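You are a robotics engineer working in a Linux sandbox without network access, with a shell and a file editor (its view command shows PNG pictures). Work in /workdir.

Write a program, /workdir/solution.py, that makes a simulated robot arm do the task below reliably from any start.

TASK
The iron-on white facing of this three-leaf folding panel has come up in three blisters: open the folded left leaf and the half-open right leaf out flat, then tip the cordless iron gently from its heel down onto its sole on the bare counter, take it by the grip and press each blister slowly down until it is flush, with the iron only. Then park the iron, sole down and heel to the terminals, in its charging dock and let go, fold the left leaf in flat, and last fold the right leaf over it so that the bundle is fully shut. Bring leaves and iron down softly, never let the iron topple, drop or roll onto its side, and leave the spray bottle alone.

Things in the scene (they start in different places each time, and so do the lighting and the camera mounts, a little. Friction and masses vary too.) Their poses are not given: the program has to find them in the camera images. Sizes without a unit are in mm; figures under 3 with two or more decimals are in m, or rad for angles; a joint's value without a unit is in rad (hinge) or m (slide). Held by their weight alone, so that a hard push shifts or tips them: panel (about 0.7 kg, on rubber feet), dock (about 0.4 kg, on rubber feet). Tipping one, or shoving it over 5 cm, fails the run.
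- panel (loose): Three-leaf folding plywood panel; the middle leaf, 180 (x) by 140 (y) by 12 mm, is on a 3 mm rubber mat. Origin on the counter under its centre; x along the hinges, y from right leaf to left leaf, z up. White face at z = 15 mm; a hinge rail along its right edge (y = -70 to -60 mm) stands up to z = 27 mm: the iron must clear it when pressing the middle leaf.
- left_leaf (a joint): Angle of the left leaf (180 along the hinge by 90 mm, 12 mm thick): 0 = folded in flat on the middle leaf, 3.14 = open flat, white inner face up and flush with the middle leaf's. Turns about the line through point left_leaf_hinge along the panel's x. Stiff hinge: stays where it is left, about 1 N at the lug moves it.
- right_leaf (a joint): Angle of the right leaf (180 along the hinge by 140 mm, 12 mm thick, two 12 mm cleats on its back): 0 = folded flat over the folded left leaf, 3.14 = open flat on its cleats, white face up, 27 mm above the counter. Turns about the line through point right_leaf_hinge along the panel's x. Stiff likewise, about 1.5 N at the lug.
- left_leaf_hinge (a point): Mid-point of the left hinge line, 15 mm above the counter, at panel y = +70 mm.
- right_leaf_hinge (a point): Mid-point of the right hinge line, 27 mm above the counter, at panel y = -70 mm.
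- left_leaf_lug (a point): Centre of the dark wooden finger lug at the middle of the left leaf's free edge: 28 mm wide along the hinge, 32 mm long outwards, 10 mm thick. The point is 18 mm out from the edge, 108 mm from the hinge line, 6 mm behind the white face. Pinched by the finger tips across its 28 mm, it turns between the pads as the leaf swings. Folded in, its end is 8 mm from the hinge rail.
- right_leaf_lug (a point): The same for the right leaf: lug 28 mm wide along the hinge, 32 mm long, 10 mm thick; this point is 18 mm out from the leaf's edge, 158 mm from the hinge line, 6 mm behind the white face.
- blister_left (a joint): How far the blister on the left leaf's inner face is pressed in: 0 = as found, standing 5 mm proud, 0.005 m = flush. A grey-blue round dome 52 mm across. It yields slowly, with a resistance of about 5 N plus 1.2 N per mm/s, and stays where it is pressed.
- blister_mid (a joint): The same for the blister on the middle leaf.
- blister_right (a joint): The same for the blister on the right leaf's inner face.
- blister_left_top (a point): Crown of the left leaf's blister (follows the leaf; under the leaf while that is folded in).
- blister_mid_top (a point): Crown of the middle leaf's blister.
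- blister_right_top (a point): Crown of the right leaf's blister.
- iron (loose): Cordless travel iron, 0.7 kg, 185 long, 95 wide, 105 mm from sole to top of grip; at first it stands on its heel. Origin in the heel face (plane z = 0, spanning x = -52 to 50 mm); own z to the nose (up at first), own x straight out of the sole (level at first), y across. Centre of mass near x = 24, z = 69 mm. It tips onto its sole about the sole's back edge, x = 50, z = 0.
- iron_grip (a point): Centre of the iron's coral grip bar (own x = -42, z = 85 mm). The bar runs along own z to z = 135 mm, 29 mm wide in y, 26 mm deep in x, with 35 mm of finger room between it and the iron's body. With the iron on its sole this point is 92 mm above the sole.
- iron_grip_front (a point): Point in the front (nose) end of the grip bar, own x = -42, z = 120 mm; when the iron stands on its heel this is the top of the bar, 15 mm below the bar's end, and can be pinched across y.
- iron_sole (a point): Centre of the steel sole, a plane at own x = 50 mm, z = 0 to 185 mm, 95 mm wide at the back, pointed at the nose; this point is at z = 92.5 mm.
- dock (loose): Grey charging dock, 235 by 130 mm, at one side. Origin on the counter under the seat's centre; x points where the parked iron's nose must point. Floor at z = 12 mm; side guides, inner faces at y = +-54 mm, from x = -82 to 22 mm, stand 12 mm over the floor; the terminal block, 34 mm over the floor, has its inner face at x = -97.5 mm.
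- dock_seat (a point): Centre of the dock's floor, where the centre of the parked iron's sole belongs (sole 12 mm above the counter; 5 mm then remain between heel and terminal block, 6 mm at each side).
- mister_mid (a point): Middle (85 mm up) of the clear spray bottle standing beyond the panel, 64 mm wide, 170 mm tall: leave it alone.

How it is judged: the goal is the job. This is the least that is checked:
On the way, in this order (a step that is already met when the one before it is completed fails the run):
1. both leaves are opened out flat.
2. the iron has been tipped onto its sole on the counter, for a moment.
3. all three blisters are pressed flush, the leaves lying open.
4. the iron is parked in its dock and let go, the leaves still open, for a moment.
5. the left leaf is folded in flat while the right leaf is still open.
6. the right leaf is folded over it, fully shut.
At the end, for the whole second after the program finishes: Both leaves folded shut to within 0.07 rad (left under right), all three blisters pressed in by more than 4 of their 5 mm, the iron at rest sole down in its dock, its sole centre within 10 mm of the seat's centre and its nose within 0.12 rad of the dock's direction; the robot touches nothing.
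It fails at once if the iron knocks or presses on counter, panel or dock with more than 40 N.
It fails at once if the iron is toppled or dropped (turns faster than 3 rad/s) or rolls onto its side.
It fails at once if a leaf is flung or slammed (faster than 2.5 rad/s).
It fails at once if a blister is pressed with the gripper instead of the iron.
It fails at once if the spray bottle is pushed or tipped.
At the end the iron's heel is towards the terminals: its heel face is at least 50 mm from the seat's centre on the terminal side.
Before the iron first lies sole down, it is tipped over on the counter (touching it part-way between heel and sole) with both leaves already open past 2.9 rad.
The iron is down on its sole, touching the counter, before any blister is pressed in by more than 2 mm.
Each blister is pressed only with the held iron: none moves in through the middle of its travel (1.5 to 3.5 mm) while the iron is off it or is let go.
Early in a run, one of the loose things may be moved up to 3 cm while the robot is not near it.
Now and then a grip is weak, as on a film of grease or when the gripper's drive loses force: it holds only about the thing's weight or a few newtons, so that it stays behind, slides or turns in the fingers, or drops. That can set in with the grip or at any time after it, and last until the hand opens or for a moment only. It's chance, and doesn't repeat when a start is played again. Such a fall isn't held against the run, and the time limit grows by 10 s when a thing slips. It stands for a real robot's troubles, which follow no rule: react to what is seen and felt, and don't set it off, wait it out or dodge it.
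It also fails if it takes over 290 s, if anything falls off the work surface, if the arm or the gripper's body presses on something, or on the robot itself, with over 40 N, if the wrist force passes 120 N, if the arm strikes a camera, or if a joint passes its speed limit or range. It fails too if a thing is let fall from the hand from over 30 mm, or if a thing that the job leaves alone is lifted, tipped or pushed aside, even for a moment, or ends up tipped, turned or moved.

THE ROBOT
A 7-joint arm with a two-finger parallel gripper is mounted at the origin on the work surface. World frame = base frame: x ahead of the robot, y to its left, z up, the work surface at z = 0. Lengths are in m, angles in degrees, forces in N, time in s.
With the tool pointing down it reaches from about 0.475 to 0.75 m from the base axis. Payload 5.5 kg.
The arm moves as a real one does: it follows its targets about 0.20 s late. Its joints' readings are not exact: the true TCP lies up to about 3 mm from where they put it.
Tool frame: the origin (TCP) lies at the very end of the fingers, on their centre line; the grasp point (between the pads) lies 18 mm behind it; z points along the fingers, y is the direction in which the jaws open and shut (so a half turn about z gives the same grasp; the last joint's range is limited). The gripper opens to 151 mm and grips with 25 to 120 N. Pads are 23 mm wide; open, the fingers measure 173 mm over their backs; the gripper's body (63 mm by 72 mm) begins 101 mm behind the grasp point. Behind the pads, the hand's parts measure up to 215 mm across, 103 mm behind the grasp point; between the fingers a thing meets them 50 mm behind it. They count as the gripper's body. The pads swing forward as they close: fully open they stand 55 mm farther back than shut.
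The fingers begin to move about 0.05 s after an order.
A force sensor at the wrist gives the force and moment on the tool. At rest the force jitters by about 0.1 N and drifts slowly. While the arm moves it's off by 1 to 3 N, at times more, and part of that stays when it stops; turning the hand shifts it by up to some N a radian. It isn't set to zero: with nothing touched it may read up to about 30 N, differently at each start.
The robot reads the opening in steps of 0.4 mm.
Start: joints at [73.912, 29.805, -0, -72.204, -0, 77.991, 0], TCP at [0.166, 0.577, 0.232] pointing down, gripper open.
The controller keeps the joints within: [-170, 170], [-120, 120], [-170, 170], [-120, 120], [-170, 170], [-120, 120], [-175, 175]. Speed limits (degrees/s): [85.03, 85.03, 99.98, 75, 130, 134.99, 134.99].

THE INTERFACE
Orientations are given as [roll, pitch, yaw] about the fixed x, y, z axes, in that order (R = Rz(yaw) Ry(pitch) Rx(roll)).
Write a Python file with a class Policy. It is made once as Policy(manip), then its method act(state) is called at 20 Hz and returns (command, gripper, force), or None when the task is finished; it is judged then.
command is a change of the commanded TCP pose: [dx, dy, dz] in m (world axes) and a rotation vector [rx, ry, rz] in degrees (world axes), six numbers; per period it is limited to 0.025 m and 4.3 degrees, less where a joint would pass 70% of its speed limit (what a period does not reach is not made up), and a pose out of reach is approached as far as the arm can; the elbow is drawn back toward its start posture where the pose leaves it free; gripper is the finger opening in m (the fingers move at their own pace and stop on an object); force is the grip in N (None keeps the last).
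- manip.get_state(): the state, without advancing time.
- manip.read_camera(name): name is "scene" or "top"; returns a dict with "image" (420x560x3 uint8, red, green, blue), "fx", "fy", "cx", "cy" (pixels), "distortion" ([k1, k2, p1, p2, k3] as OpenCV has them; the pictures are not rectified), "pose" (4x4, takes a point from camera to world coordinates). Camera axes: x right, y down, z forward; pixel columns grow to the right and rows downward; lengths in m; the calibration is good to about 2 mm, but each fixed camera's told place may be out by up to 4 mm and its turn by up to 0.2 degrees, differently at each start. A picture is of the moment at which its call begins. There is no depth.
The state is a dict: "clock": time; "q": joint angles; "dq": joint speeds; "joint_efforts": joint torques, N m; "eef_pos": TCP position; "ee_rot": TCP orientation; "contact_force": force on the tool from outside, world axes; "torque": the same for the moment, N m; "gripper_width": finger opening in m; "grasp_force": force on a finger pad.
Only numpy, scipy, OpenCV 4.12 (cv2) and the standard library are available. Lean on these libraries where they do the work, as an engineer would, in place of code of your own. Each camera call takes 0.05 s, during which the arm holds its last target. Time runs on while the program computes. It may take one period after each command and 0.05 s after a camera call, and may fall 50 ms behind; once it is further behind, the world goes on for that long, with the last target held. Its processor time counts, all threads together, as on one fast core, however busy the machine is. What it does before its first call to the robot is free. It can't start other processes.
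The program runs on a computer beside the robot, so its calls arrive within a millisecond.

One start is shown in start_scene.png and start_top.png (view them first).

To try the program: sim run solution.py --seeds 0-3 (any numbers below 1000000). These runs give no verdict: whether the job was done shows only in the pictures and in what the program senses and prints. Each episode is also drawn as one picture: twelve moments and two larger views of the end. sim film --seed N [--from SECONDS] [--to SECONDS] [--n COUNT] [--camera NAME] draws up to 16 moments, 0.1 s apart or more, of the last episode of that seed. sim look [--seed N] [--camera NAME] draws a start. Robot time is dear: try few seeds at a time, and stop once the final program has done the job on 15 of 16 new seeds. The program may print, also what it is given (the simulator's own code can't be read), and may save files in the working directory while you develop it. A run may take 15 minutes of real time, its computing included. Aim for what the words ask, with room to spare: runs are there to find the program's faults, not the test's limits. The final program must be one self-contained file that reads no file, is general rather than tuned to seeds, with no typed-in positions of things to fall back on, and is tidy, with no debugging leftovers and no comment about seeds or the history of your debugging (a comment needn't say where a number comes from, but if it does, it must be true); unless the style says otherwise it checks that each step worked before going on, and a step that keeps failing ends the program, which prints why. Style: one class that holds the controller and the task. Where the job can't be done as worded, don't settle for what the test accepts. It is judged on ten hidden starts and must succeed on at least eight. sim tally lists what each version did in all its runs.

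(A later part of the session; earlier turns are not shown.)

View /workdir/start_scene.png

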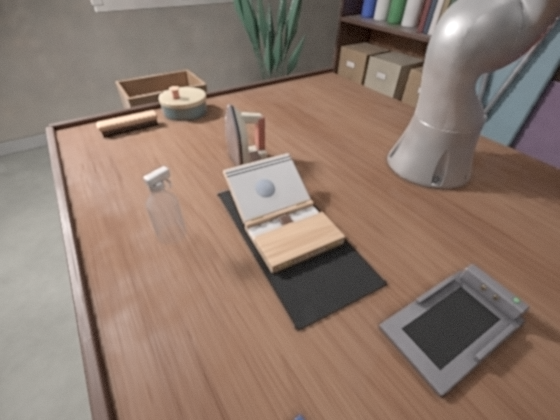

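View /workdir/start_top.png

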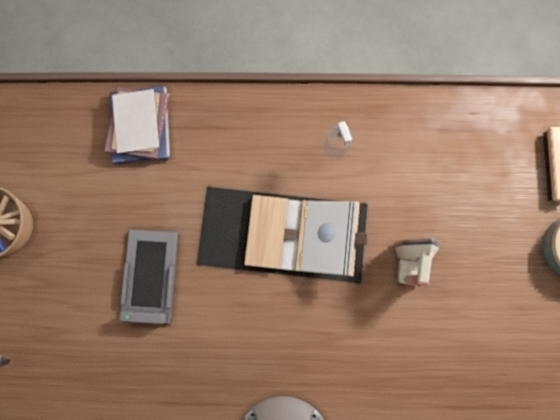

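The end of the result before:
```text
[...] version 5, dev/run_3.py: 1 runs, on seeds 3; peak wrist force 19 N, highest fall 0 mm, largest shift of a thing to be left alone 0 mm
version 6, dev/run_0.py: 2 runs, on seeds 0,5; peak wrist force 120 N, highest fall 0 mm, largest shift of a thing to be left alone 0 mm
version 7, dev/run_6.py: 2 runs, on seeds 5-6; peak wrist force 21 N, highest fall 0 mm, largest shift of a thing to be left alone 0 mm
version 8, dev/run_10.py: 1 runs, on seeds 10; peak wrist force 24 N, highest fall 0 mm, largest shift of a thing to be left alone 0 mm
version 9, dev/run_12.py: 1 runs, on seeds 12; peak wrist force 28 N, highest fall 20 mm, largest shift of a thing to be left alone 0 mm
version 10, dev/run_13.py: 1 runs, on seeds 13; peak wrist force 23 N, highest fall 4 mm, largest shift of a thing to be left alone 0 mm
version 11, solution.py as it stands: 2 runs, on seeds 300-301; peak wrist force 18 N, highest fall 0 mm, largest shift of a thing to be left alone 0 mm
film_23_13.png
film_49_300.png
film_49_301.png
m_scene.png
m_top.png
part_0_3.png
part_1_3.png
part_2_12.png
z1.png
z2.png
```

```bash
cd /workdir && sim run solution.py --seeds 302-305 2>&1 | tail -80
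```

```text
seed 302: ran (159.7 s, 3.15 s of it while the program computed)
  peaks (forces smoothed over 0.04 s; joint_speed as a share of its limit): {'wrist_N': 18.79, 'joint_speed': 0.51}
  printed:
     28.5 s  left leaf felt flat and seen 0.00 rad from open
     35.7 s  right leaf felt flat and seen 0.01 rad from open
     57.1 s  iron lies on its sole
    110.7 s  iron lies 1.5 mm and 0.01 rad from its seat in the dock
    110.7 s  blisters still up: none
    136.2 s  left leaf felt flat and seen 0.00 rad from shut
    158.1 s  right leaf felt flat and seen 0.00 rad from shut
    158.1 s  done
seed 303: ran (158.89 s, 3.34 s of it while the program computed)
  peaks (forces smoothed over 0.04 s; joint_speed as a share of its limit): {'wrist_N': 16.83, 'joint_speed': 0.53}
  printed:
     28.2 s  left leaf felt flat and seen 0.00 rad from open
     35.4 s  right leaf felt flat and seen 0.02 rad from open
     55.0 s  iron lies on its sole
    109.4 s  iron lies 3.5 mm and 0.01 rad from its seat in the dock
    109.4 s  blisters still up: none
    134.5 s  left leaf felt flat and seen 0.02 rad from shut
    157.3 s  right leaf felt flat and seen 0.00 rad from shut
    157.3 s  done
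seed 304: ran (213.94 s, 3.74 s of it while the program computed)
  peaks (forces smoothed over 0.04 s; joint_speed as a share of its limit): {'wrist_N': 19.28, 'joint_speed': 0.54}
  printed:
     28.2 s  left leaf felt flat and seen 0.01 rad from open
     36.2 s  right leaf felt flat and seen 0.01 rad from open
     58.0 s  iron lies on its sole
    109.5 s  iron lies 1.6 mm and 0.01 rad from its seat in the dock
    109.5 s  blisters still up: left, panel, right
    164.4 s  iron lies 2.8 mm and 0.00 rad from its seat in the dock
    164.4 s  blisters still up: none
    190.4 s  left leaf felt flat and seen 0.01 rad from shut
    212.4 s  right leaf felt flat and seen 0.00 rad from shut
    212.4 s  done
seed 305: ran (178.39 s, 4.54 s of it while the program computed)
  peaks (forces smoothed over 0.04 s; joint_speed as a share of its limit): {'wrist_N': 19.4, 'joint_speed': 0.53}
  printed:
     27.9 s  left leaf felt flat and seen 0.00 rad from open
     36.0 s  right leaf felt flat and seen 0.01 rad from open
     56.7 s  iron lies on its sole
     68.2 s  iron has slipped or snagged
    129.3 s  iron lies 3.3 mm and 0.00 rad from its seat in the dock
    129.3 s  blisters still up: none
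    154.7 s  left leaf felt flat and seen 0.00 rad from shut
    176.8 s  right leaf felt flat and seen 0.00 rad from shut
    176.8 s  done
seed 302 drawn, picture: /workdir/pics/film_53_302.png
seed 303 drawn, picture: /workdir/pics/film_53_303.png
seed 304 drawn, picture: /workdir/pics/film_53_304.png
seed 305 drawn, picture: /workdir/pics/film_53_305.png
4 run
```

View /workdir/pics/film_53_304.png

```bash
cd /workdir && cat solution.py | sed -n 1,480p
```

```bash
cd /workdir && cat solution.py | sed -n 480,940p
```

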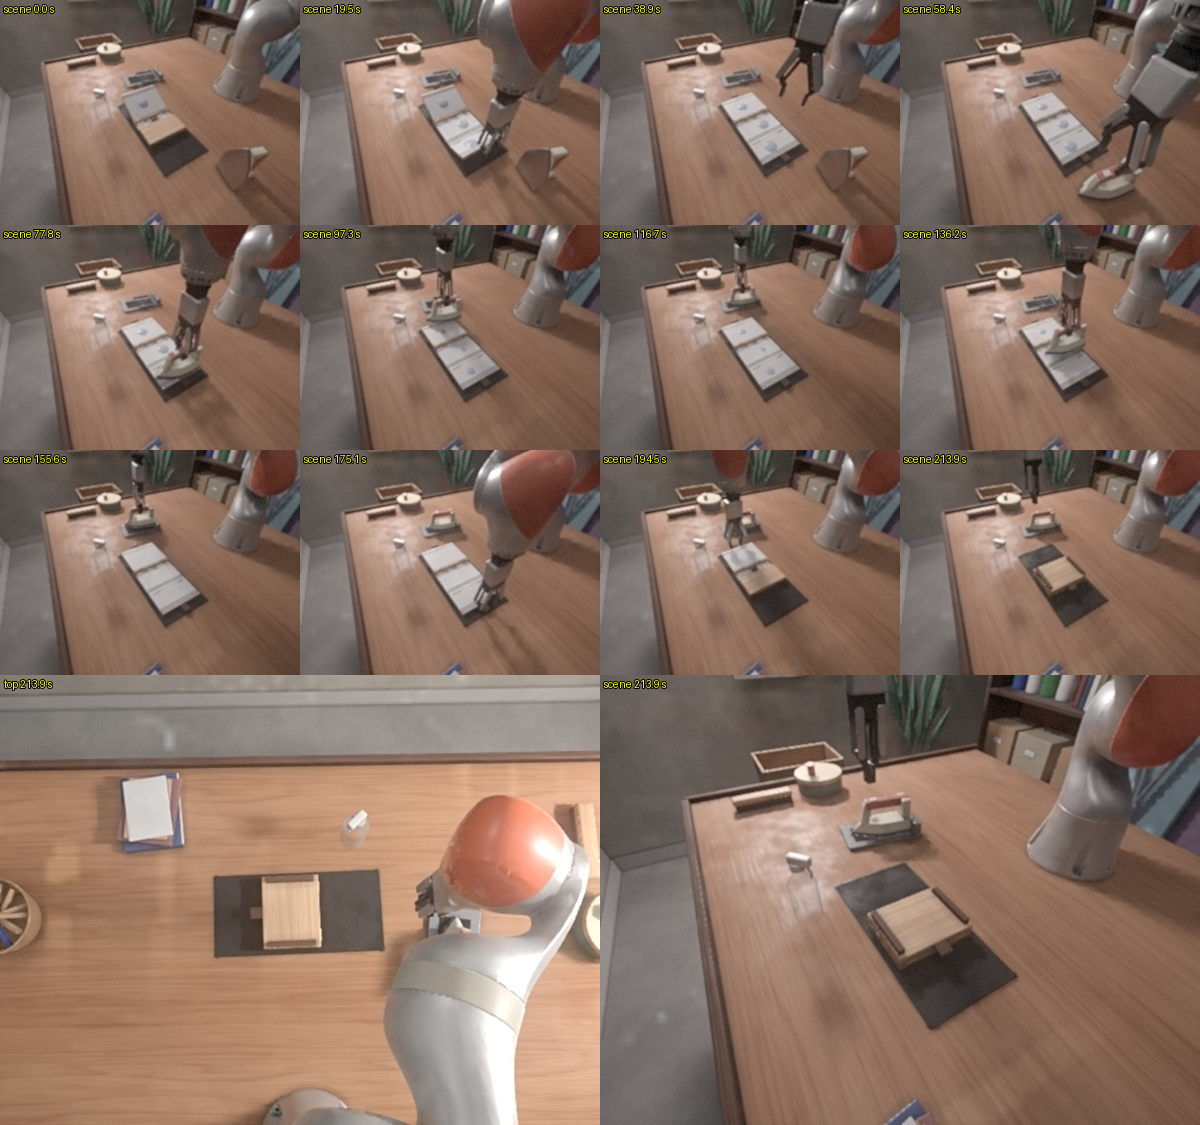

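```text
"""Open a folding panel, iron its three blisters flat, dock the iron and fold the panel shut.

Things are located by fitting the edges of simple solid models to both cameras. Motions are
generators that yield one TCP target per period; contacts are made under wrist force feedback.
"""
from collections import deque

import cv2
import numpy as np
from scipy.optimize import least_squares
from scipy.spatial import ConvexHull
from scipy.spatial.transform import Rotation

MM = 1e-3
PERIOD = 0.05
UP = np.array([0.0, 0.0, 1.0])
CAMERAS = ("top", "scene")
COLOURS = dict(counter=(165, 122, 98), black=(55, 53, 52), white=(205, 203, 203), ply=(210, 172, 135),
               lug=(105, 75, 65), grey=(125, 123, 125), cream=(205, 200, 182), coral=(165, 92, 80),
               skirt=(88, 80, 82))

# A pose is an array. Panel: x, y, yaw, left angle, right angle. Dock: x, y, yaw.
# Iron: x, y, yaw, tilt (0 on its heel, ON_SOLE on its sole), z, roll, about the sole's back edge.
X, Y, YAW = 0, 1, 2
TILT, HEIGHT, ROLL = 3, 4, 5
PLANAR = [X, Y, YAW]
LEAF = dict(left=3, right=4)
ON_SOLE = np.pi / 2

LUG = dict(left=(0, -0.108, 0.006), right=(0, 0.158, 0.006))   # in the leaf's frame
FACE_Y = dict(left=(-0.090, 0), panel=(-0.060, 0.070), right=(0, 0.140))   # white faces, each in its link's frame
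FACE_Z = dict(left=0, panel=0.015, right=0)
PANEL_END = dict(left=0.201, right=0.242)                      # of the open panel, from its origin
LUG_WIDTH, BAR_WIDTH = 0.028, 0.029
LUG_OPENING, BAR_OPENING = 0.046, 0.060
GRIP, GRIP_FRONT = (-0.042, 0, 0.080), (-0.042, 0, 0.120)      # in the iron's frame
SEAT_Z = 0.012
PAD_DEPTH = 0.018       # from the TCP back to the pads' middle
FINGER_LINK = 0.080     # length of the link on which a finger swings

CLEAR_Z = 0.23          # TCP height that clears the standing iron and an upright leaf
CARRY_Z = 0.042         # height of the carried iron's sole
LUG_PINCH = 7.0         # N; both pinches are light enough for the thing to turn between the pads
TIP_PINCH = 12.0
FIRM_GRIP = 90.0
PRESS_FORCE = 15.0
PUSH_ANGLE = 0.6        # a leaf this near to flat is pushed home
TRIES = 5


class Policy:
    def __init__(self, manip):
        self.manip = manip
        self.solids, self.marks = self.build_models()
        self.pose = {}
        self.cameras = {}
        self.camera_error = {name: np.zeros(6) for name in CAMERAS}
        self.arm = None
        self.offset = np.zeros(3)   # arm coordinates minus camera coordinates, learnt by touch
        self.state = None
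        self.position = self.rotation = None    # the commanded TCP pose
        self.width, self.squeeze = 0.05, None   # the commanded opening, and the pad force it is steered to
        self.heel_to_tcp = None     # in tool axes, while the iron is carried
        self.forces, self.zero = deque(maxlen=3), np.zeros(3)
        self.script = self.task()

    def act(self, state):
        self.state = state
        self.forces.append(np.array(state["contact_force"]))
        if self.position is None:
            self.position, self.rotation = self.measured_pose()
        try:
            position, rotation = next(self.script)
        except StopIteration:
            return None
        except RuntimeError as reason:
            self.report(f"giving up: {reason}")
            return None
        if self.squeeze is not None:
            # Pad force grows by about 10 N per mm by which the order is below the thing's width.
            self.width += np.clip(0.03 * (state["grasp_force"] - self.squeeze), -0.4, 0.4) * MM
            self.width = max(self.width, state["gripper_width"] - 1.5 * MM, 0)
        command = np.r_[position - self.position, (rotation * self.rotation.inv()).as_rotvec(degrees=True)]
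        self.position, self.rotation = np.array(position), rotation
        return command, float(self.width), FIRM_GRIP

    def report(self, message):
        print(f"{self.state['clock']:5.1f} s  {message}")

    # ------------------------------------------------------------------ the task

    def task(self):
        self.survey()
        yield from self.turn_leaf("left", np.pi)
        yield from self.turn_leaf("right", np.pi)
        yield from self.tip_iron()
        yield from self.iron_panel()
        yield from self.turn_leaf("left", 0)
        yield from self.turn_leaf("right", 0)
        self.report("done")

    # ------------------------------------------------------------------ leaves

    def turn_leaf(self, side, goal):
        """Swing a leaf nearly home by its lug, push it flat, and check it with the arm out of the way."""
        def remaining():
            return abs(goal - self.pose["panel"][LEAF[side]])

        for _ in range(TRIES):
            nearly_home = remaining() < PUSH_ANGLE
            self.width = 0 if nearly_home else LUG_OPENING
            yield from self.hover("panel", lambda: (self.lug(side) + 0.05 * UP, self.lug_rotation()))
            if not nearly_home:
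                nearly_home = ((yield from self.pinch_lug(side))
                               and (yield from self.swing_leaf(side, goal + (-0.2 if goal else 0.2))))
                yield from self.let_go(LUG_OPENING, 0.04)
            felt_flat = nearly_home and (yield from self.push_leaf(side, goal))
            yield from self.stand_aside()
            self.track_leaf(side, anywhere=not felt_flat)
            if felt_flat and remaining() < 0.15:
                self.report(f"{side} leaf felt flat and seen {remaining():.2f} rad from {'open' if goal else 'shut'}")
                self.pose["panel"][LEAF[side]] = goal
                return
            self.report(f"{side} leaf is still {remaining():.2f} rad from flat")
        raise RuntimeError(f"the {side} leaf does not {'open' if goal else 'shut'}")

    def stand_aside(self, end=-1):
        """Look from beside one end of the panel (-1 right, 1 left), where the arm hides little else."""
        spot = self.apply(self.frames("panel", self.pose["panel"])["panel"], (-0.03, 0.27 * end, CLEAR_Z))
        yield from self.travel(spot, self.rotation)
        self.look()

    def lug(self, side, angle=None):
        pose = self.pose["panel"].copy()
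        if angle is not None:
            pose[LEAF[side]] = angle
        return self.apply(self.frames("panel", pose)[side], LUG[side]) + self.offset

    def lug_rotation(self):
        return self.pointing_down(self.pose["panel"][YAW] + np.pi / 2)

    def pinch_lug(self, side):
        angle = self.pose["panel"][LEAF[side]]
        if side == "left" and min(angle, np.pi - angle) < 0.04:
            # Lying flat, this lug is only 1 mm above the surface under it: find that by touch.
            floor = (0.015 if angle < 1 else 0.003) - self.tip_setback(self.width)
            level = floor + self.offset[2]
            if not (yield from self.reach_down(np.r_[self.lug(side)[:2], level + 0.005], level + 0.012)):
                return False
            height = yield from self.touch(floor - 0.006, 0.005, 2.5)
            if height is None:
                return False
            self.offset[2] = height - floor
            yield from self.move(self.lug(side) - (0.0045 + self.tip_setback(LUG_WIDTH)) * UP)
        else:
            top = self.lug(side)[2] + 0.005 + 0.012 * np.sin(angle)
            if not (yield from self.reach_down(self.lug(side) - (0.0065 + self.tip_setback(LUG_WIDTH)) * UP, top)):
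                return False
        return (yield from self.pinch(LUG_WIDTH, LUG_PINCH))

    def swing_leaf(self, side, end):
        """Carry the pinched lug round the hinge, giving way to forces off that arc; False if it is lost."""
        start, first = self.pose["panel"][LEAF[side]], self.lug(side)
        origin = self.position.copy()
        # Under load the lug pivots about a point some 5 mm outside the pads' middle.
        stretch = 1 + 0.005 / abs(LUG[side][1])
        for share in self.ramp(1 + abs(end - start) / 0.55):
            angle = start + share * (end - start)
            lug = self.lug(side, angle)
            along = np.sign(end - start) * (self.lug(side, angle + 0.01) - lug)
            along /= np.linalg.norm(along)
            force = self.force()
            if self.state["grasp_force"] < 0.3 or force @ along < -9:
                return False
            origin += self.give_way(force - along * (force @ along), 2.5)
            self.pose["panel"][LEAF[side]] = angle
            yield origin + stretch * (lug - first), self.rotation
        yield from self.wait(0.2)
        return True

    def push_leaf(self, side, goal):
        """Push the lug of a nearly flat leaf down with the shut finger tips; True if it is felt to lie flat."""
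        start = self.pose["panel"][LEAF[side]]
        slope = abs(goal - start)
        self.width = 0
        yield from self.move(self.lug(side) + (0.020 + 0.015 * slope) * UP, speed=0.06)
        yield from self.tare()
        for share in self.ramp(0.6 + slope / 0.25):
            if self.force()[2] > 7:
                break
            above = 0.010 + (0.010 + 0.015 * slope) * (1 - share)
            yield self.lug(side, start + share * (goal - start)) + above * UP, self.rotation
        height = yield from self.touch(self.lug(side, goal)[2] - 0.002, 0.005, 6)
        self.pose["panel"][LEAF[side]] = goal
        return height is not None and abs(height - self.lug(side)[2] - 0.005) < 0.003

    # ------------------------------------------------------------------ tipping the iron

    def iron_frame(self, tilt=None):
        pose = self.pose["iron"].copy()
        if tilt is not None:
            pose[TILT] = tilt
        return self.frames("iron", pose)["iron"]

    def tipping_grasp(self, tilt=None, above=0.0):
        """TCP pose with the pads on the bar's front end. The lean keeps the wrist from the scene camera."""
        rotation = self.pointing_down(self.pose["iron"][YAW], lean=0.17)
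        pads = self.apply(self.iron_frame(tilt), GRIP_FRONT) + self.offset
        return pads + rotation.apply(PAD_DEPTH * UP) + above * UP, rotation

    def tip_iron(self):
        for _ in range(TRIES):
            self.width = BAR_OPENING
            yield from self.hover("iron", lambda: self.tipping_grasp(above=0.07))
            if (yield from self.pinch_bar(self.tipping_grasp()[0], 0.036)):
                yield from self.make_room()
                yield from self.roll_over_edge()
            yield from self.let_go(BAR_OPENING, 0.12)
            self.look()
            self.find_iron([(0, 0, 0), (ON_SOLE, 0, 0)])
            if self.pose["iron"][TILT] == ON_SOLE:
                self.report("iron lies on its sole")
                return
            self.report("iron is still on its heel")
        raise RuntimeError("the iron does not tip onto its sole")

    def pinch_bar(self, goal, depth):
        """Pinch the grip bar with the TCP at a goal that lies some depth below the bar's top."""
        return (yield from self.reach_down(goal, goal[2] + depth)) and (yield from self.pinch(BAR_WIDTH, TIP_PINCH))

    def make_room(self):
        """Set the standing iron further from the panel if its sole would not land on the bare counter."""
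        panel = self.frames("panel", self.pose["panel"])["panel"]
        sole = self.apply(np.linalg.inv(panel) @ self.iron_frame(ON_SOLE), self.sole_outline(50) * MM)
        outward = np.sign(sole[0, 1])
        lacking = PANEL_END["left" if outward > 0 else "right"] + 0.008 - (outward * sole[:, 1]).min()
        if lacking <= 0:
            return
        shift = outward * (lacking + 0.005) * panel[:3, 1]
        yield from self.clamp()
        for step in (0.005 * UP, shift, -0.003 * UP):
            yield from self.move(self.position + step, speed=0.02)
        yield from self.touch(self.position[2] - 0.006, 0.003, -2)
        yield from self.loosen()
        self.pose["iron"][:2] += shift[:2]

    def roll_over_edge(self):
        """Lead the pinched bar round the sole's back edge, leaving the iron's weight on that edge."""
        shift = self.position - self.tipping_grasp()[0]
        for share in self.ramp(6.5):
            load = -self.force()[2]
            shift[2] += 0.05 * MM * (np.clip(load, -2, np.interp(share, (0, 0.33), (4.5, 3))) - load)
            if load < -6:   # the sole is down early: stop sinking
                shift[2] += max(self.state["eef_pos"][2] - self.position[2], 0) / 2
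            if self.state["gripper_width"] < BAR_WIDTH - 0.004:
                self.report("iron slipped out of the fingers while tipping")
                return
            yield self.tipping_grasp(share * (ON_SOLE - 0.04))[0] + shift, self.rotation
        yield from self.touch(self.position[2] - 0.025, 0.005, 3)

    # ------------------------------------------------------------------ pressing and docking

    def iron_panel(self):
        """Press the blisters and dock the iron, until the cameras show that both are done."""
        self.track("panel")
        self.track("dock")
        # Nearest first, so that the iron is not carried over a blister that is still up.
        links = ["left", "panel", "right"][::1 if self.pose["iron"][Y] > self.pose["panel"][Y] else -1]
        blisters = {link: self.find_blister(link) for link in links}
        todo = list(links)
        for _ in range(2 * TRIES):
            held = yield from self.pick_iron()
            places = {link: self.pressing_place(link, blisters[link][0]) for link in links}
            while held and todo:
                held = ((yield from self.carry_over_panel(places[todo[0]]))
                        and (yield from self.press(places[todo.pop(0)])))
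            held = held and (yield from self.dock_iron(places[links[-1]]))
            if not held:
                self.report("iron has slipped or snagged")
            yield from self.leave_iron(settled=held)
            if not todo and self.iron_is_docked():
                self.track("panel")
                todo = [link for link in links if self.still_up(link, *blisters[link])]
                self.report(f"blisters still up: {', '.join(todo) or 'none'}")
                if not todo:
                    return
        raise RuntimeError("the blisters stay up" if todo else "the iron does not come to rest in its dock")

    def carrying_grasp(self, above=0.0):
        """TCP pose square to the iron, with the bar well inside the pads."""
        frame = self.iron_frame()
        rotation = Rotation.from_matrix(frame[:3, :3] @ [[0, 0, 1], [0, -1, 0], [1, 0, 0]])
        pads = self.apply(frame, GRIP) + self.offset
        return pads + rotation.apply((PAD_DEPTH + 0.003) * UP) + above * UP, rotation

    def pick_iron(self):
        """Take the iron by its grip and lift it; True if its weight hangs on the hand."""
        self.width = BAR_OPENING
        yield from self.hover("iron", lambda: self.carrying_grasp(above=0.06))
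        if not (yield from self.pinch_bar(self.carrying_grasp()[0], 0.034)):
            return False
        yield from self.clamp()
        self.heel_to_tcp = self.rotation.inv().apply(self.position - self.pose["iron"][[X, Y, HEIGHT]] - self.offset)
        yield from self.move(self.position + max(CARRY_Z - self.pose["iron"][HEIGHT], 0.02) * UP, speed=0.04)
        yield from self.wait(0.5)
        weight = -(np.mean(self.forces, axis=0) - self.zero)[2]
        self.zero = np.mean(self.forces, axis=0)
        return weight > 3.5 and self.state["gripper_width"] > BAR_WIDTH / 2

    def carry(self, heel, yaw, speed=0.1):
        """Bring the middle of the sole's back edge to a point; False if the iron drops or runs into something."""
        rotation = self.pointing_down(yaw)
        goal = heel + self.offset + rotation.apply(self.heel_to_tcp)
        for _ in range(TRIES):
            alarm = False
            for target in self.move(goal, rotation, speed, straight=True):
                alarm = self.force()[2] > 5 or np.linalg.norm(self.force()) > 8
                if alarm:
                    yield self.measured_pose()[0], self.rotation
                    break
                yield target
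            # In motion the force is not to be trusted, so it is judged at rest.
            yield from self.wait(0.8 if alarm else 0.5)
            if alarm:
                self.position, self.rotation = self.measured_pose()
            if self.state["gripper_width"] < BAR_WIDTH / 2 or self.force()[2] > 4.5 or np.linalg.norm(self.force()) > 6:
                return False
            self.zero = np.mean(self.forces, axis=0)
            if not alarm:
                return True
        return False

    def lower_iron(self, floor, give, force):
        """Lower the carried iron to a floor whose top may yield; return how far above it the sole stops."""
        level = self.position[2] - CARRY_Z + floor
        yield from self.touch(level + give + 0.003, 0.006, 3.5)
        rests = yield from self.bear_down(level - 0.005, force)
        return self.state["eef_pos"][2] - level if rests else -np.inf

    def raise_iron(self):
        yield from self.move(self.position + (CARRY_Z - self.iron_by_hand()[HEIGHT]) * UP, speed=0.03)
        yield from self.wait(0.2)

    def pressing_place(self, link, blister):
        """Where the sole's back edge belongs, on the leaf's face, to press a blister."""
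        frames = self.frames("panel", self.pose["panel"])
        x, y, z = self.apply(np.linalg.inv(frames["panel"]) @ frames[link], blister)
        if link == "panel":
            y = max(y, 0)   # clear of the hinge rail
        # The nose stays over the panel, away from the bottle that stands beyond it.
        return self.apply(frames["panel"], (np.clip(-0.105, x - 0.115, x - 0.080), y, z))

    def carry_over_panel(self, place):
        return (yield from self.carry(np.r_[place[:2], CARRY_Z], self.pose["panel"][YAW]))

    def press(self, place):
        """Press the blister under the iron flush; False if the iron turns out to have slipped in the hand."""
        if not -0.002 < (yield from self.lower_iron(place[2], 0.005, PRESS_FORCE)) < 0.004:
            return False
        yield from self.raise_iron()
        return True

    def dock_iron(self, flat_place):
        """Bring the iron in over the dock's open end and stand it on the floor; False if it slips or snags."""
        self.look()
        self.pose["iron"] = self.iron_by_hand()
        self.recheck_dock()
        dock = self.frames("dock", self.pose["dock"])["dock"]
        yaw = self.pose["dock"][YAW]
        if not (yield from self.carry(self.apply(dock, (-0.070, 0, CARRY_Z)), yaw)):
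            return False
        if self.see_held_iron():
            if not (yield from self.carry(self.apply(dock, (-0.091, 0, CARRY_Z)), yaw, 0.03)):
                return False
            gap = yield from self.lower_iron(SEAT_Z, 0, 9)
            if gap < 0.006:
                return gap > -0.004
            yield from self.raise_iron()
            yield from self.carry(self.apply(dock, (-0.070, 0, CARRY_Z)), yaw, 0.03)
        # It hangs askew or stands on a guide: take it to where it can be let go and gripped afresh.
        yield from self.carry_over_panel(flat_place)
        return False

    def see_held_iron(self):
        """Correct where the iron hangs in the hand; False if it is seen to hang askew."""
        self.look()
        self.pose["iron"] = expected = self.iron_by_hand()
        self.refine({"iron": PLANAR})
        score = self.refine({"iron": PLANAR + [TILT, HEIGHT]})
        change = self.pose["iron"] - expected
        if score > 0.3:
            # Over the first few millimetres the arm is as much to be believed as the cameras.
            shift = change[[X, Y, HEIGHT]]
            self.heel_to_tcp -= self.rotation.inv().apply(shift - np.clip(shift, -0.004, 0.004) / 2)
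        return score <= 0.3 or abs(change[TILT]) < 0.08

    def iron_by_hand(self):
        """The pose that the iron has if it has not moved in the hand."""
        heel = self.position - self.rotation.apply(self.heel_to_tcp) - self.offset
        return np.r_[heel[:2], self.rotation.as_euler("xyz")[2], ON_SOLE, heel[2], 0]

    def leave_iron(self, settled):
        """Ease the iron down flat if it is still in the hand, let go, and see where it lies."""
        if self.heel_to_tcp is not None:
            if self.state["gripper_width"] > BAR_WIDTH / 2:
                lowest = self.position[2] - self.iron_by_hand()[HEIGHT] - 0.003
                yield from self.touch(lowest, 0.006, 3.5)
                yield from self.loosen()
                yield from self.bear_down(lowest, 12)
                # A blister under a slipped iron may still be sinking, which it must do with the iron held.
                yield from self.wait(0 if settled else 1.5)
            self.pose["iron"], self.heel_to_tcp = self.iron_by_hand(), None
        yield from self.let_go(BAR_OPENING, 0.13)
        if settled:
            self.look()
            self.find_iron([(ON_SOLE, SEAT_Z, 0)])
        else:
            yield from self.stand_aside(1 if self.pose["iron"][Y] < self.pose["panel"][Y] else -1)
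            self.find_fallen_iron()
            self.track("panel")

    def iron_is_docked(self):
        self.recheck_dock()
        dock = self.frames("dock", self.pose["dock"])["dock"]
        centre = self.apply(np.linalg.inv(dock) @ self.iron_frame(), (0.050, 0, 0.0925))
        turned = self.pose["iron"][YAW] - self.pose["dock"][YAW]
        miss = np.linalg.norm(centre - SEAT_Z * UP)
        self.report(f"iron lies {miss / MM:.1f} mm and {abs(turned):.2f} rad from its seat in the dock")
        return miss < 0.0075 and max(abs(turned), abs(self.pose["iron"][ROLL])) < 0.08

    # ------------------------------------------------------------------ motion and force

    @staticmethod
    def pointing_down(yaw, lean=0.0):
        return Rotation.from_euler("xyz", (np.pi, -lean, yaw))

    @staticmethod
    def tip_setback(width):
        """How far the finger tips stand behind the TCP at an opening."""
        return FINGER_LINK - np.sqrt(FINGER_LINK ** 2 - (width / 2) ** 2)

    @staticmethod
    def ramp(duration):
        steps = int(np.ceil(duration / PERIOD))
        return (1 - np.cos(np.pi * np.arange(1, steps + 1) / steps)) / 2

    @staticmethod
    def give_way(force, tolerated):
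        """This period's step along a force, for the part of it above the tolerated size."""
        return 0.05 * MM * force * max(1 - tolerated / (np.linalg.norm(force) + 1e-9), 0)

    def measured_pose(self):
        return np.array(self.state["eef_pos"]), Rotation.from_euler("xyz", self.state["ee_rot"], degrees=True)

    def force(self):
        return self.forces[-1] - self.zero

    def wait(self, duration):
        for _ in range(round(duration / PERIOD)):
            yield self.position, self.rotation

    def tare(self):
        yield from self.wait(0.55)
        self.zero = np.mean(self.forces, axis=0)

    def move(self, goal, rotation=None, speed=0.22, straight=False):
        """Move smoothly at a mean speed, in a straight line or on an arc about the base."""
        start, first = self.position, self.rotation
        turn = np.zeros(3) if rotation is None else (rotation * first.inv()).as_rotvec()
        swing = 0 if straight else np.arctan2(goal[1], goal[0]) - np.arctan2(start[1], start[0])
        unswung = Rotation.from_rotvec(-swing * UP).apply(goal)
        # The controller cuts off what is too fast for the joints: the hand's spin and tilt count too.
        duration = max(0.3, np.linalg.norm(goal - start) / speed, abs(turn[2] - swing) / 0.85)
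        for share in self.ramp(duration + np.linalg.norm(turn[:2]) / 0.4):
            yield (Rotation.from_rotvec(share * swing * UP).apply(start + share * (unswung - start)),
                   Rotation.from_rotvec(share * turn) * first)

    def travel(self, goal, rotation):
        """Go to a pose by a path that is clear of the things on the counter."""
        far = np.linalg.norm((goal - self.position)[:2]) > 0.08
```

```text
        far = np.linalg.norm((goal - self.position)[:2]) > 0.08
        height = max(goal[2], self.position[2], CLEAR_Z * far)
        for point, turned in ((np.r_[self.position[:2], height], self.rotation),
                              (np.r_[goal[:2], height], rotation), (goal, rotation)):
            if np.linalg.norm(point - self.position) > 0.1 * MM or not turned.approx_equal(self.rotation, 1e-3):
                yield from self.move(point, turned)
        yield from self.wait(0.25)

    def resync(self):
        """At rest in free space: make up for whatever part of the commands the controller has cut off."""
        yield from self.wait(0.3)
        goal = self.position, self.rotation
        position, rotation = self.measured_pose()
        if np.linalg.norm(position - goal[0]) > 0.6 * MM or not rotation.approx_equal(goal[1], 0.003):
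            yield from self.wait(0.5)
            self.position, self.rotation = self.measured_pose()
            yield from self.move(*goal)
            yield from self.wait(0.3)

    def reach_down(self, goal, top):
        """Lower the open fingers about a thing, slowly past the level of its top; False if they land on it."""
        yield from self.move(np.r_[goal[:2], top + 0.005], speed=0.1)
        yield from self.tare()
        if (yield from self.touch(max(top - 0.011, goal[2]), 0.012, 4)) is not None:
            return False
        yield from self.move(goal, speed=0.04)
        return True

    def hover(self, thing, target):
        """Go to a pose above a thing and look again from there, until the thing is seen to stay put."""
        for _ in range(TRIES):
            yield from self.travel(*target())
            self.look()
            self.track(thing)
            if np.linalg.norm(target()[0] - self.position) < 0.004:
                yield from self.resync()
                return
        raise RuntimeError(f"the {thing} is seen in a different place at every look")

    def touch(self, lowest, speed, force):
        """Go down until a force is felt; return the TCP height of that contact, or None."""
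        steps = int(max(self.position[2] - lowest, 0) / (speed * PERIOD))
        for _ in range(steps + 7):   # the last periods let the arm catch up
            if self.force()[2] >= force:
                height = self.state["eef_pos"][2]
                yield np.r_[self.position[:2], height + 0.2 * MM], self.rotation
                return height
            sink = np.clip(self.position[2] - lowest, 0, speed * PERIOD)
            yield self.position - sink * UP, self.rotation
        return None

    def bear_down(self, lowest, force):
        """Sink slowly until the hand rests against a force; False if it does not, or gets too low."""
        heights = deque(maxlen=8)
        deadline = self.state["clock"] + 10
        while self.position[2] > lowest and self.state["clock"] < deadline:
            heights.append(self.state["eef_pos"][2])
            felt = self.force()[2]
            if felt > 0.8 * force and len(heights) == heights.maxlen and heights[0] - heights[-1] < 0.15 * MM:
                return True
            speed = 3 * MM * np.clip(1 - felt / force, -1, 1)
            yield self.position - speed * PERIOD * UP, self.rotation
        return False

    def pinch(self, width, squeeze):
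        """Close lightly on a thing, following it sideways so as not to shove it; True if it is held."""
        yield from self.tare()
        start, jaws = self.position, self.rotation.apply((0, 1, 0))
        self.squeeze = squeeze
        steady = 0
        for _ in range(round(7 / PERIOD)):
            side = self.force() @ jaws
            self.width += np.interp(abs(side), (0.5, 2.5), (0, 0.03 * squeeze * MM))
            if self.state["grasp_force"] < 0.2:
                self.width = min(self.width, max(self.width - 0.3 * MM, width + 0.002))
            held = self.state["grasp_force"] > 0.7 * squeeze
            steady = steady + 1 if held and abs(side) < 0.8 else 0
            if steady > 3 or self.state["gripper_width"] < width - 0.005:
                break
            yield self.position + self.give_way(side * jaws, 0.3), self.rotation
        if not held or abs(self.state["gripper_width"] - width) > 0.004:
            return False
        self.offset += self.position - start
        return True

    def clamp(self):
        self.squeeze, self.width = None, 0
        yield self.position + 0.6 * MM * UP, self.rotation   # the pads swing forward as they are squeezed
        yield from self.wait(0.4)

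    def loosen(self):
        self.squeeze, self.width = TIP_PINCH, BAR_WIDTH - 0.002
        yield from self.wait(0.5)

    def let_go(self, width, rise):
        self.squeeze, self.width = None, width
        yield from self.wait(0.4)
        yield from self.move(self.position + rise * UP, speed=0.15)
        yield from self.wait(0.15)

    # ------------------------------------------------------------------ models

    @staticmethod
    def transform(position, axis="z", angle=0.0):
        pose = np.eye(4)
        pose[:3, :3] = cv2.Rodrigues(angle * np.eye(3)["xyz".index(axis)])[0]
        pose[:3, 3] = position
        return pose

    @staticmethod
    def apply(frame, points):
        return np.asarray(points) @ frame[:3, :3].T + frame[:3, 3]

    def frames(self, thing, pose):
        """World frames of a thing's rigid links. A leaf's frame lies on its hinge line."""
        base = self.transform((pose[X], pose[Y], 0), "z", pose[YAW])
        if thing == "panel":
            return dict(panel=base, left=base @ self.transform((0, 0.070, 0.015), "x", -pose[LEAF["left"]]),
                        right=base @ self.transform((0, -0.070, 0.027), "x", pose[LEAF["right"]]))
        if thing == "iron":
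            edge = self.transform((0, 0, pose[HEIGHT]), "x", pose[ROLL]) @ self.transform(0, "y", pose[TILT])
            return dict(iron=base @ edge @ self.transform((-0.050, 0, 0)))
        return dict(dock=base)

    @staticmethod
    def sole_outline(x, width=1.0, length=1.0):
        """The sole's outline in the iron's frame, in mm, scaled and set in a plane of constant x."""
        half = [(45, 0), (47.5, 65), (45.5, 100), (32.5, 135), (15, 165), (1, 185)]
        return np.array([(x, y * width, z * length) for y, z in half + [(-y, z) for y, z in half[::-1]]])

    def build_models(self):
        """Convex solids (link, colour, face planes) and, per link, points and tangents on their edges."""
        def box(x0, x1, y0, y1, z0, z1):
            return [[(x0, y0, z), (x1, y0, z), (x1, y1, z), (x0, y1, z)] for z in (z0, z1)]

        sole, waist = self.sole_outline(50), self.sole_outline(36.5, 0.934, 0.957)
        post = [[(x, -11.5, back), (x, 11.5, back), (x, 11.5, front), (x, -11.5, front)]
                for x, back, front in ((18, 128.5, 152.5), (-47, 116, 138))]
        # Each solid lies between two outlines, in mm. Sizes not in the task are measured from pictures.
        parts = [
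            ("panel", "black", box(-104.5, 104.5, -228.5, 200.5, 0, 3)),
            ("panel", "ply", box(-90, 90, -70, 70, 3, 14.5)),
            ("panel", "white", box(-90, 90, -60, 70, 14.5, 15)),
            ("panel", "ply", box(-90, 90, -70, -60, 15, 27)),
            ("left", "ply", box(-90, 90, -90, 0, 0.5, 12)),
            ("left", "white", box(-90, 90, -90, 0, 0, 0.5)),
            ("left", "lug", box(-14, 14, -122, -90, 1, 11)),
            ("right", "ply", box(-90, 90, 0, 140, 0.5, 12)),
            ("right", "white", box(-90, 90, 0, 140, 0, 0.5)),
            ("right", "lug", box(-14, 14, 140, 172, 1, 11)),
            ("dock", "grey", box(-122.5, 111, -65, 65, 2, 12)),
            ("dock", "black", box(-84, 84, -39.3, 39.3, 12, 12.3)),
            ("dock", "grey", box(-120, -97.5, -53, 53, 12, 46)),
            ("dock", "grey", box(-82, 22, 54, 64, 12, 24)),
            ("dock", "grey", box(-82, 22, -64, -54, 12, 24)),
            ("iron", "skirt", [sole, waist]),
            ("iron", "cream", [waist, self.sole_outline(10.5, 0.664, 0.856)]),
            ("iron", "cream", box(-50.5, 10.5, -27.5, 27.5, 1, 26)),
            ("iron", "cream", post),
            ("iron", "coral", box(-53, -30, -12, 12, 1.5, 132)),
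            ("iron", "white", box(-57.5, -52, -8.5, 8.5, 96.5, 118)),
        ]
        solids, marks = [], {}
        for link, colour, outlines in parts:
            a, b = np.array(outlines) * MM
            solids.append((link, COLOURS[colour], np.unique(ConvexHull(np.vstack([a, b])).equations.round(7), axis=0)))
            for p, q in zip(np.vstack([a, b, a]), np.vstack([np.roll(a, 1, 0), np.roll(b, 1, 0), b])):
                length = np.linalg.norm(q - p)
                count = int(length / (5 * MM if link == "iron" else 9 * MM))
                marks.setdefault(link, []).extend(
                    np.r_[p + (q - p) * (i + 0.5) / count, (q - p) / length] for i in range(count))
        return solids, {link: np.array(points) for link, points in marks.items()}

    # ------------------------------------------------------------------ cameras

    def look(self):
        """Take both pictures, and note as balls (x, y, z, radius) what the arm hides."""
        for name in CAMERAS:
            camera = self.cameras[name] = dict(self.manip.read_camera(name))
            camera["smooth"] = cv2.GaussianBlur(np.float32(camera["image"]), (0, 0), 0.6)
        state = self.manip.get_state()
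        tool = Rotation.from_euler("xyz", state["ee_rot"], degrees=True)
        tcp, half = np.array(state["eef_pos"]), state["gripper_width"] / 2
        shoulder = 0.36 * UP
        elbow = shoulder + Rotation.from_euler("ZY", state["q"][:2], degrees=True).apply(0.42 * UP)
        wrist, flange, palm = (tcp - tool.apply(back * UP) for back in (0.41, 0.29, 0.12))
        links = [(shoulder, elbow, 0.10), (elbow, wrist, 0.09), (wrist, flange, 0.075), (flange, palm, 0.048)]
        for side in (-1, 1):
            links.append((tcp + tool.apply((0, side * (half + 0.006), -0.01)),
                          tcp + tool.apply((0, side * (half / 2 + 0.022), -0.11)), 0.018))
        self.arm = np.vstack([np.linspace(np.r_[a, radius], np.r_[b, radius], 8) for a, b, radius in links])

    def camera_pose(self, name, error=None):
        error = self.camera_error[name] if error is None else error
        pose = np.array(self.cameras[name]["pose"])
        pose[:3, :3] = cv2.Rodrigues(error[3:])[0] @ pose[:3, :3]
        pose[:3, 3] += error[:3]
        return pose

    def project(self, name, points, error=None):
        """Pixels of world points. cv2.projectPoints is too slow for the searches: it adds a Jacobian."""
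        camera, pose = self.cameras[name], self.camera_pose(name, error)
        p = (points - pose[:3, 3]) @ pose[:3, :3]
        x, y = p[..., 0] / p[..., 2], p[..., 1] / p[..., 2]
        k1, k2, p1, p2, k3 = camera["distortion"]
        r2 = x * x + y * y
        gain = 1 + r2 * (k1 + r2 * (k2 + r2 * k3))
        return np.stack([camera["cx"] + camera["fx"] * (x * gain + 2 * p1 * x * y + p2 * (r2 + 2 * x * x)),
                         camera["cy"] + camera["fy"] * (y * gain + 2 * p2 * x * y + p1 * (r2 + 2 * y * y))], -1)

    def counter_points(self, name, pixels):
        camera, pose = self.cameras[name], self.camera_pose(name)
        matrix = np.array([[camera["fx"], 0, camera["cx"]], [0, camera["fy"], camera["cy"]], [0, 0, 1]])
        xy = cv2.undistortPoints(np.float64(pixels).reshape(-1, 1, 2), matrix, np.array(camera["distortion"]))[:, 0]
        rays = np.c_[xy, np.ones(len(xy))] @ pose[:3, :3].T
        return pose[:3, 3] - rays * pose[2, 3] / rays[:, 2:]

    def colours_at(self, name, pixels):
        return cv2.remap(self.cameras[name]["smooth"], np.float32(pixels), None, cv2.INTER_LINEAR,
                         borderMode=cv2.BORDER_REPLICATE)

    def cast(self, eye, targets, things):
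        """Shaded colour of the first solid on each ray, and its distance as a share of the target's."""
        frames = {link: frame for t in things for link, frame in self.frames(t, self.pose[t]).items()}
        nearest = np.full(len(targets), np.inf)
        colours = np.tile(np.float64(COLOURS["counter"]), (len(targets), 1))
        for link, colour, planes in self.solids:
            if link in frames:
                planes = planes @ np.linalg.inv(frames[link])
                slope = planes[:, :3] @ (targets - eye).T + 1e-12
                t = -(planes @ np.r_[eye, 1])[:, None] / slope
                entries = np.where(slope < 0, t, 0)
                enter, leave = entries.max(0), np.where(slope > 0, t, np.inf).min(0)
                hit = (enter < leave) & (enter < nearest)
                upward = np.maximum(planes[entries[:, hit].argmax(0), 2], 0)
                nearest[hit], colours[hit] = enter[hit], np.outer(0.68 + 0.32 * upward, colour)
        return colours, nearest

    def behind_arm(self, eye, points):
        distance = np.linalg.norm(points - eye, axis=1, keepdims=True)
        centres, radii = self.arm[:, :3] - eye, self.arm[:, 3]
        along = (points - eye) / distance @ centres.T
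        return ((along < distance + radii) & ((centres ** 2).sum(1) - along ** 2 < radii ** 2)).any(1)

    # ------------------------------------------------------------------ fitting models to pictures

    def edges(self, thing):
        """Per camera, the thing's visible edge points with the colour step expected across each."""
        frames = self.frames(thing, self.pose[thing])
        link = np.concatenate([np.full(len(self.marks[k]), i) for i, k in enumerate(frames)])
        local = np.vstack([self.marks[k][:, :3] for k in frames])
        world = np.vstack([self.apply(f, self.marks[k][:, :3]) for k, f in frames.items()])
        tangent = np.vstack([self.marks[k][:, 3:] @ f[:3, :3].T for k, f in frames.items()])
        views = []
        for name in CAMERAS:
            eye = self.camera_pose(name)[:3, 3]
            side = np.cross(tangent, world - eye)
            side *= 0.15 * MM / np.linalg.norm(side, axis=1, keepdims=True)
            colours, depth = self.cast(eye, np.vstack([world + side, world - side]), self.pose)
            one, other = np.split(colours, 2)
            pixels = self.project(name, world)
            size = self.cameras[name]["image"].shape[1::-1]
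            visible = (np.minimum(*np.split(depth, 2)) > 0.995) & ~self.behind_arm(eye, world)
            keep = visible & (abs(one - other) > 25).any(1) & (pixels > 3).all(1) & (pixels + 4 < size).all(1)
            if keep.sum() < 5:
                continue
            # Shade and glare change brightness, so hue counts for more.
            step, grey = (one - other)[keep], (one + other)[keep]
            step -= 0.7 * grey * (step * grey).sum(1, keepdims=True) / (grey ** 2).sum(1, keepdims=True)
            along = (self.project(name, world + tangent * MM) - pixels)[keep]
            across = (self.project(name, world + side) - pixels)[keep]
            length = np.linalg.norm(along, axis=1)
            normal = along[:, ::-1] * (1, -1) / length[:, None]
            views.append(dict(thing=thing, camera=name, link=link[keep], local=local[keep],
                              normal=normal * np.sign((across * normal).sum(1, keepdims=True)),
                              step=step / np.linalg.norm(step, axis=1, keepdims=True),
                              share=np.minimum(length / 0.4, 1)))
        return views

    def edge_points(self, view, pose):
        frames = np.array(list(self.frames(view["thing"], pose).values()))[view["link"]]
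        return np.einsum("nij,nj->ni", frames[:, :3, :3], view["local"]) + frames[:, :3, 3]

    def response(self, view, pixels, reach):
        """Strength of the expected colour step, for pixels of shape (trials, points, 2)."""
        name, apart = view["camera"], reach * view["normal"]
        return ((self.colours_at(name, pixels + apart) - self.colours_at(name, pixels - apart)) * view["step"]).sum(-1)

    def score(self, views, pose, shifts=np.zeros((1, 1, 3)), reach=1.5):
        """Mean edge support, up to 1, of a pose under each of some shifts."""
        total = np.zeros(len(shifts))
        for view in views:
            pixels = self.project(view["camera"], self.edge_points(view, pose) + shifts)
            total += np.tanh(self.response(view, pixels, reach) / 40) @ view["share"]
        return total / (sum(view["share"].sum() for view in views) + 1e-9)

    def match(self, view, reach):
        """Find each edge point in the picture, along its normal, and weigh the find."""
        pixels = self.project(view["camera"], self.edge_points(view, self.pose[view["thing"]]))
        span = max(reach, 2)
        offsets = np.arange(-span, span + 0.01, 0.25)[:, None]
        strength = self.response(view, pixels + offsets[..., None] * view["normal"], 0.75)
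        peaks = (strength >= np.roll(strength, 1, 0)) & (strength >= np.roll(strength, -1, 0))
        best = np.argmax(strength * peaks * (1 - 0.4 * (offsets / span) ** 2), 0)
        peak, near = strength[best, np.arange(len(best))], offsets[best, 0]
        crest = np.maximum(strength - 0.7 * peak, 0) * (abs(offsets - near) <= 1.5)
        offset = (crest * offsets).sum(0) / (crest.sum(0) + 1e-9)
        view["seen"] = pixels + offset[:, None] * view["normal"]
        view["weight"] = (np.clip((peak - 3) / 15, 0, 1) * (abs(near) < span) * np.sqrt(view["share"])
                          / np.hypot(1, 2.5 * offset / reach))

    def refine(self, free, cameras=False):
        """Fit the listed pose entries of things, and the cameras' errors if asked; return the score."""
        def unpack(x):
            *parts, errors = np.split(x, np.cumsum([len(entries) for entries in free.values()]))
            poses = {thing: self.pose[thing].copy() for thing in free}
            for thing, part in zip(free, parts):
                poses[thing][free[thing]] = part
            return poses, dict(zip(CAMERAS, errors.reshape(2, 6))) if cameras else self.camera_error

        def residuals(x):
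            poses, errors = unpack(x)
            misses = [(x - start) / 0.02]
            for view in views:
                name = view["camera"]
                pixels = self.project(name, self.edge_points(view, poses[view["thing"]]), errors[name])
                misses.append(view["weight"] * ((pixels - view["seen"]) * view["normal"]).sum(1))
            if cameras:
                misses.append(x[-12:] / 0.0015)
            return np.concatenate(misses)

        for reach in (4, 3, 2, 2, 1.5, 1.2):   # pixels
            if reach > 2:
                views = [view for thing in free for view in self.edges(thing)]
            for view in views:
                self.match(view, reach)
            start = np.concatenate([self.pose[thing][entries] for thing, entries in free.items()]
                                   + [self.camera_error[name] for name in CAMERAS if cameras])
            poses, self.camera_error = unpack(least_squares(residuals, start, x_scale="jac", max_nfev=2).x)
            self.pose.update(poses)
        return min(self.score([v for v in views if v["thing"] == t], self.pose[t], reach=1)[0] for t in free)

    def search(self, thing, span, turn):
        """Take the best place and direction on a grid about the thing's present pose; return its score."""
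        grid = np.arange(-span, span + 1e-6, 0.005)
        shifts = np.stack(np.meshgrid(grid, grid, [0]), -1).reshape(-1, 1, 3)
        views = [{k: v[::1 + len(v) // 100] if isinstance(v, np.ndarray) else v for k, v in view.items()}
                 for view in self.edges(thing)]
        found = []
        for yaw in np.linspace(-turn, turn, 2 * int(turn / (0.03 if thing == "panel" else 0.06)) + 1):
            pose = self.pose[thing].copy()
            pose[YAW] += yaw
            scores = self.score(views, pose, shifts)
            pose[:2] += shifts[scores.argmax(), 0, :2]
            found.append((scores.max(), pose))
        return self.adopt_best(thing, found)

    def adopt_best(self, thing, scored_poses):
        score, self.pose[thing] = max(scored_poses, key=lambda entry: entry[0])
        return score

    def locate(self, thing, rest, radius):
        """Find a thing anywhere in the top picture, by matching drawings of it as seen left, mid and right."""
        def features(rgb):
            return np.float32(np.dstack([rgb[..., 1], 2 * (rgb[..., 0] - rgb[..., 2])]))

        picture = features(cv2.pyrDown(self.cameras["top"]["smooth"]))
        rows, columns = picture.shape[:2]
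        steps = np.arange(-radius, radius + 1, 2)
        found = []
        for centre in ((0.5 * columns, rows), (columns, rows), (1.5 * columns, rows)):
            self.pose[thing] = np.r_[self.counter_points("top", centre)[0, :2], 0, rest]
            targets = self.counter_points("top", np.stack(np.meshgrid(steps, steps), -1) + centre)
            colours, _ = self.cast(self.camera_pose("top")[:3, 3], targets, [thing])
            drawing = features(colours.reshape(len(steps), -1, 3))
            matches = []
            for yaw in np.linspace(-0.4, 0.4, 9):
                turn = cv2.getRotationMatrix2D((radius / 2, radius / 2), np.degrees(yaw), 1)
                template = cv2.warpAffine(drawing, turn, drawing.shape[:2], borderMode=cv2.BORDER_REPLICATE)
                _, likeness, _, corner = cv2.minMaxLoc(cv2.matchTemplate(picture, template, cv2.TM_CCOEFF_NORMED))
                matches.append((likeness, yaw, corner))
            _, yaw, corner = max(matches)
            self.pose[thing][PLANAR] = *self.counter_points("top", 2 * np.array(corner) + radius)[0, :2], yaw
            found.append((self.search(thing, 0.02, 0.15), self.pose[thing]))
        self.adopt_best(thing, found)
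        self.search(thing, 0.01, 0.15)

    def survey(self):
        """Find everything, and make the two cameras agree."""
        self.look()
        free = dict(panel=PLANAR + [LEAF["right"]], dock=PLANAR)
        self.locate("panel", (0, 0.85 * np.pi), 104)
        self.scan_leaf("right", np.arange(np.pi / 2, np.pi, 0.05))
        self.locate("dock", (), 52)
        self.refine(free, cameras=True)
        self.locate("iron", (0, 0, 0), 44)
        score = self.refine(dict(free, iron=PLANAR), cameras=True)
        if score < 0.2:
            raise RuntimeError("the panel, the dock and the iron are not all to be seen")

    def track(self, thing, span=0.04):
        """Update a resting thing's pose, which may have changed by some centimetres."""
        stayed = self.refine({thing: PLANAR}), self.pose[thing].copy()
        self.search(thing, span, 0.2)
        moved = self.refine({thing: PLANAR}) - 0.03, self.pose[thing]
        return self.adopt_best(thing, [stayed, moved])

    def recheck_dock(self):
        """Follow the dock if it has moved; else keep the pose taken when nothing hid it."""
        before = self.pose["dock"].copy()
        self.track("dock")
        if np.all(abs(self.pose["dock"] - before) < (0.002, 0.002, 0.02)):
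            self.pose["dock"] = before

    def scan_leaf(self, side, angles):
        """Take the leaf angle at which the models' colours agree best with the area that the leaf sweeps."""
        def features(rgb):
            red, green, blue = (rgb + 5).T
            return np.c_[np.log(green) / 0.6, (red - blue) / (red + blue) / 0.1]

        pose = self.pose["panel"]
        swept = np.mgrid[-0.085:0.09:0.034, 0.1:1.1:0.1].reshape(2, -1).T * (1, LUG[side][1])
        swept = np.c_[swept, np.full(len(swept), 0.006)]
        points = np.vstack([self.apply(self.frames("panel", np.r_[pose[PLANAR], a, a])[side], swept)
                            for a in np.linspace(0, np.pi, 15)])
        views = []
        for name in CAMERAS:
            eye = self.camera_pose(name)[:3, 3]
            clear = points[~self.behind_arm(eye, points)]
            if len(clear):
                views.append((eye, clear, features(self.colours_at(name, self.project(name, clear)[None])[0])))
        found = []
        for angle in angles:
            pose[LEAF[side]] = angle
            misfit = np.vstack([features(self.cast(eye, clear, self.pose)[0]) - seen for eye, clear, seen in views])
            agreement = np.mean(1 / (1 + (misfit ** 2).sum(1)))
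            found.append((agreement + 0.15 * self.score(self.edges("panel"), pose, reach=2)[0], pose.copy()))
        self.adopt_best("panel", found)

    def track_leaf(self, side, anywhere):
        """Measure a leaf's angle: near the expected one, or wherever a slip may have left it."""
        self.track("panel")
        if anywhere:
            self.scan_leaf(side, np.linspace(0, np.pi, 40))
        self.refine({"panel": PLANAR + [LEAF[side]]})
        self.pose["panel"][LEAF[side]] = np.clip(self.pose["panel"][LEAF[side]], 0, np.pi)

    def find_iron(self, attitudes, spans=(0.04, 0.12)):
        """Find the iron near its last place, in whichever of some attitudes (tilt, z, roll) fits best."""
        place = self.pose["iron"][PLANAR]
        for span in spans:
            found = []
            for attitude in attitudes:
                self.pose["iron"] = np.r_[place, attitude]
                found.append((self.track("iron", span), self.pose["iron"]))
            score = self.adopt_best("iron", found)
            if score > 0.3:
                return
        if score < 0.18:
            raise RuntimeError("the iron is not to be seen where it was left")
```

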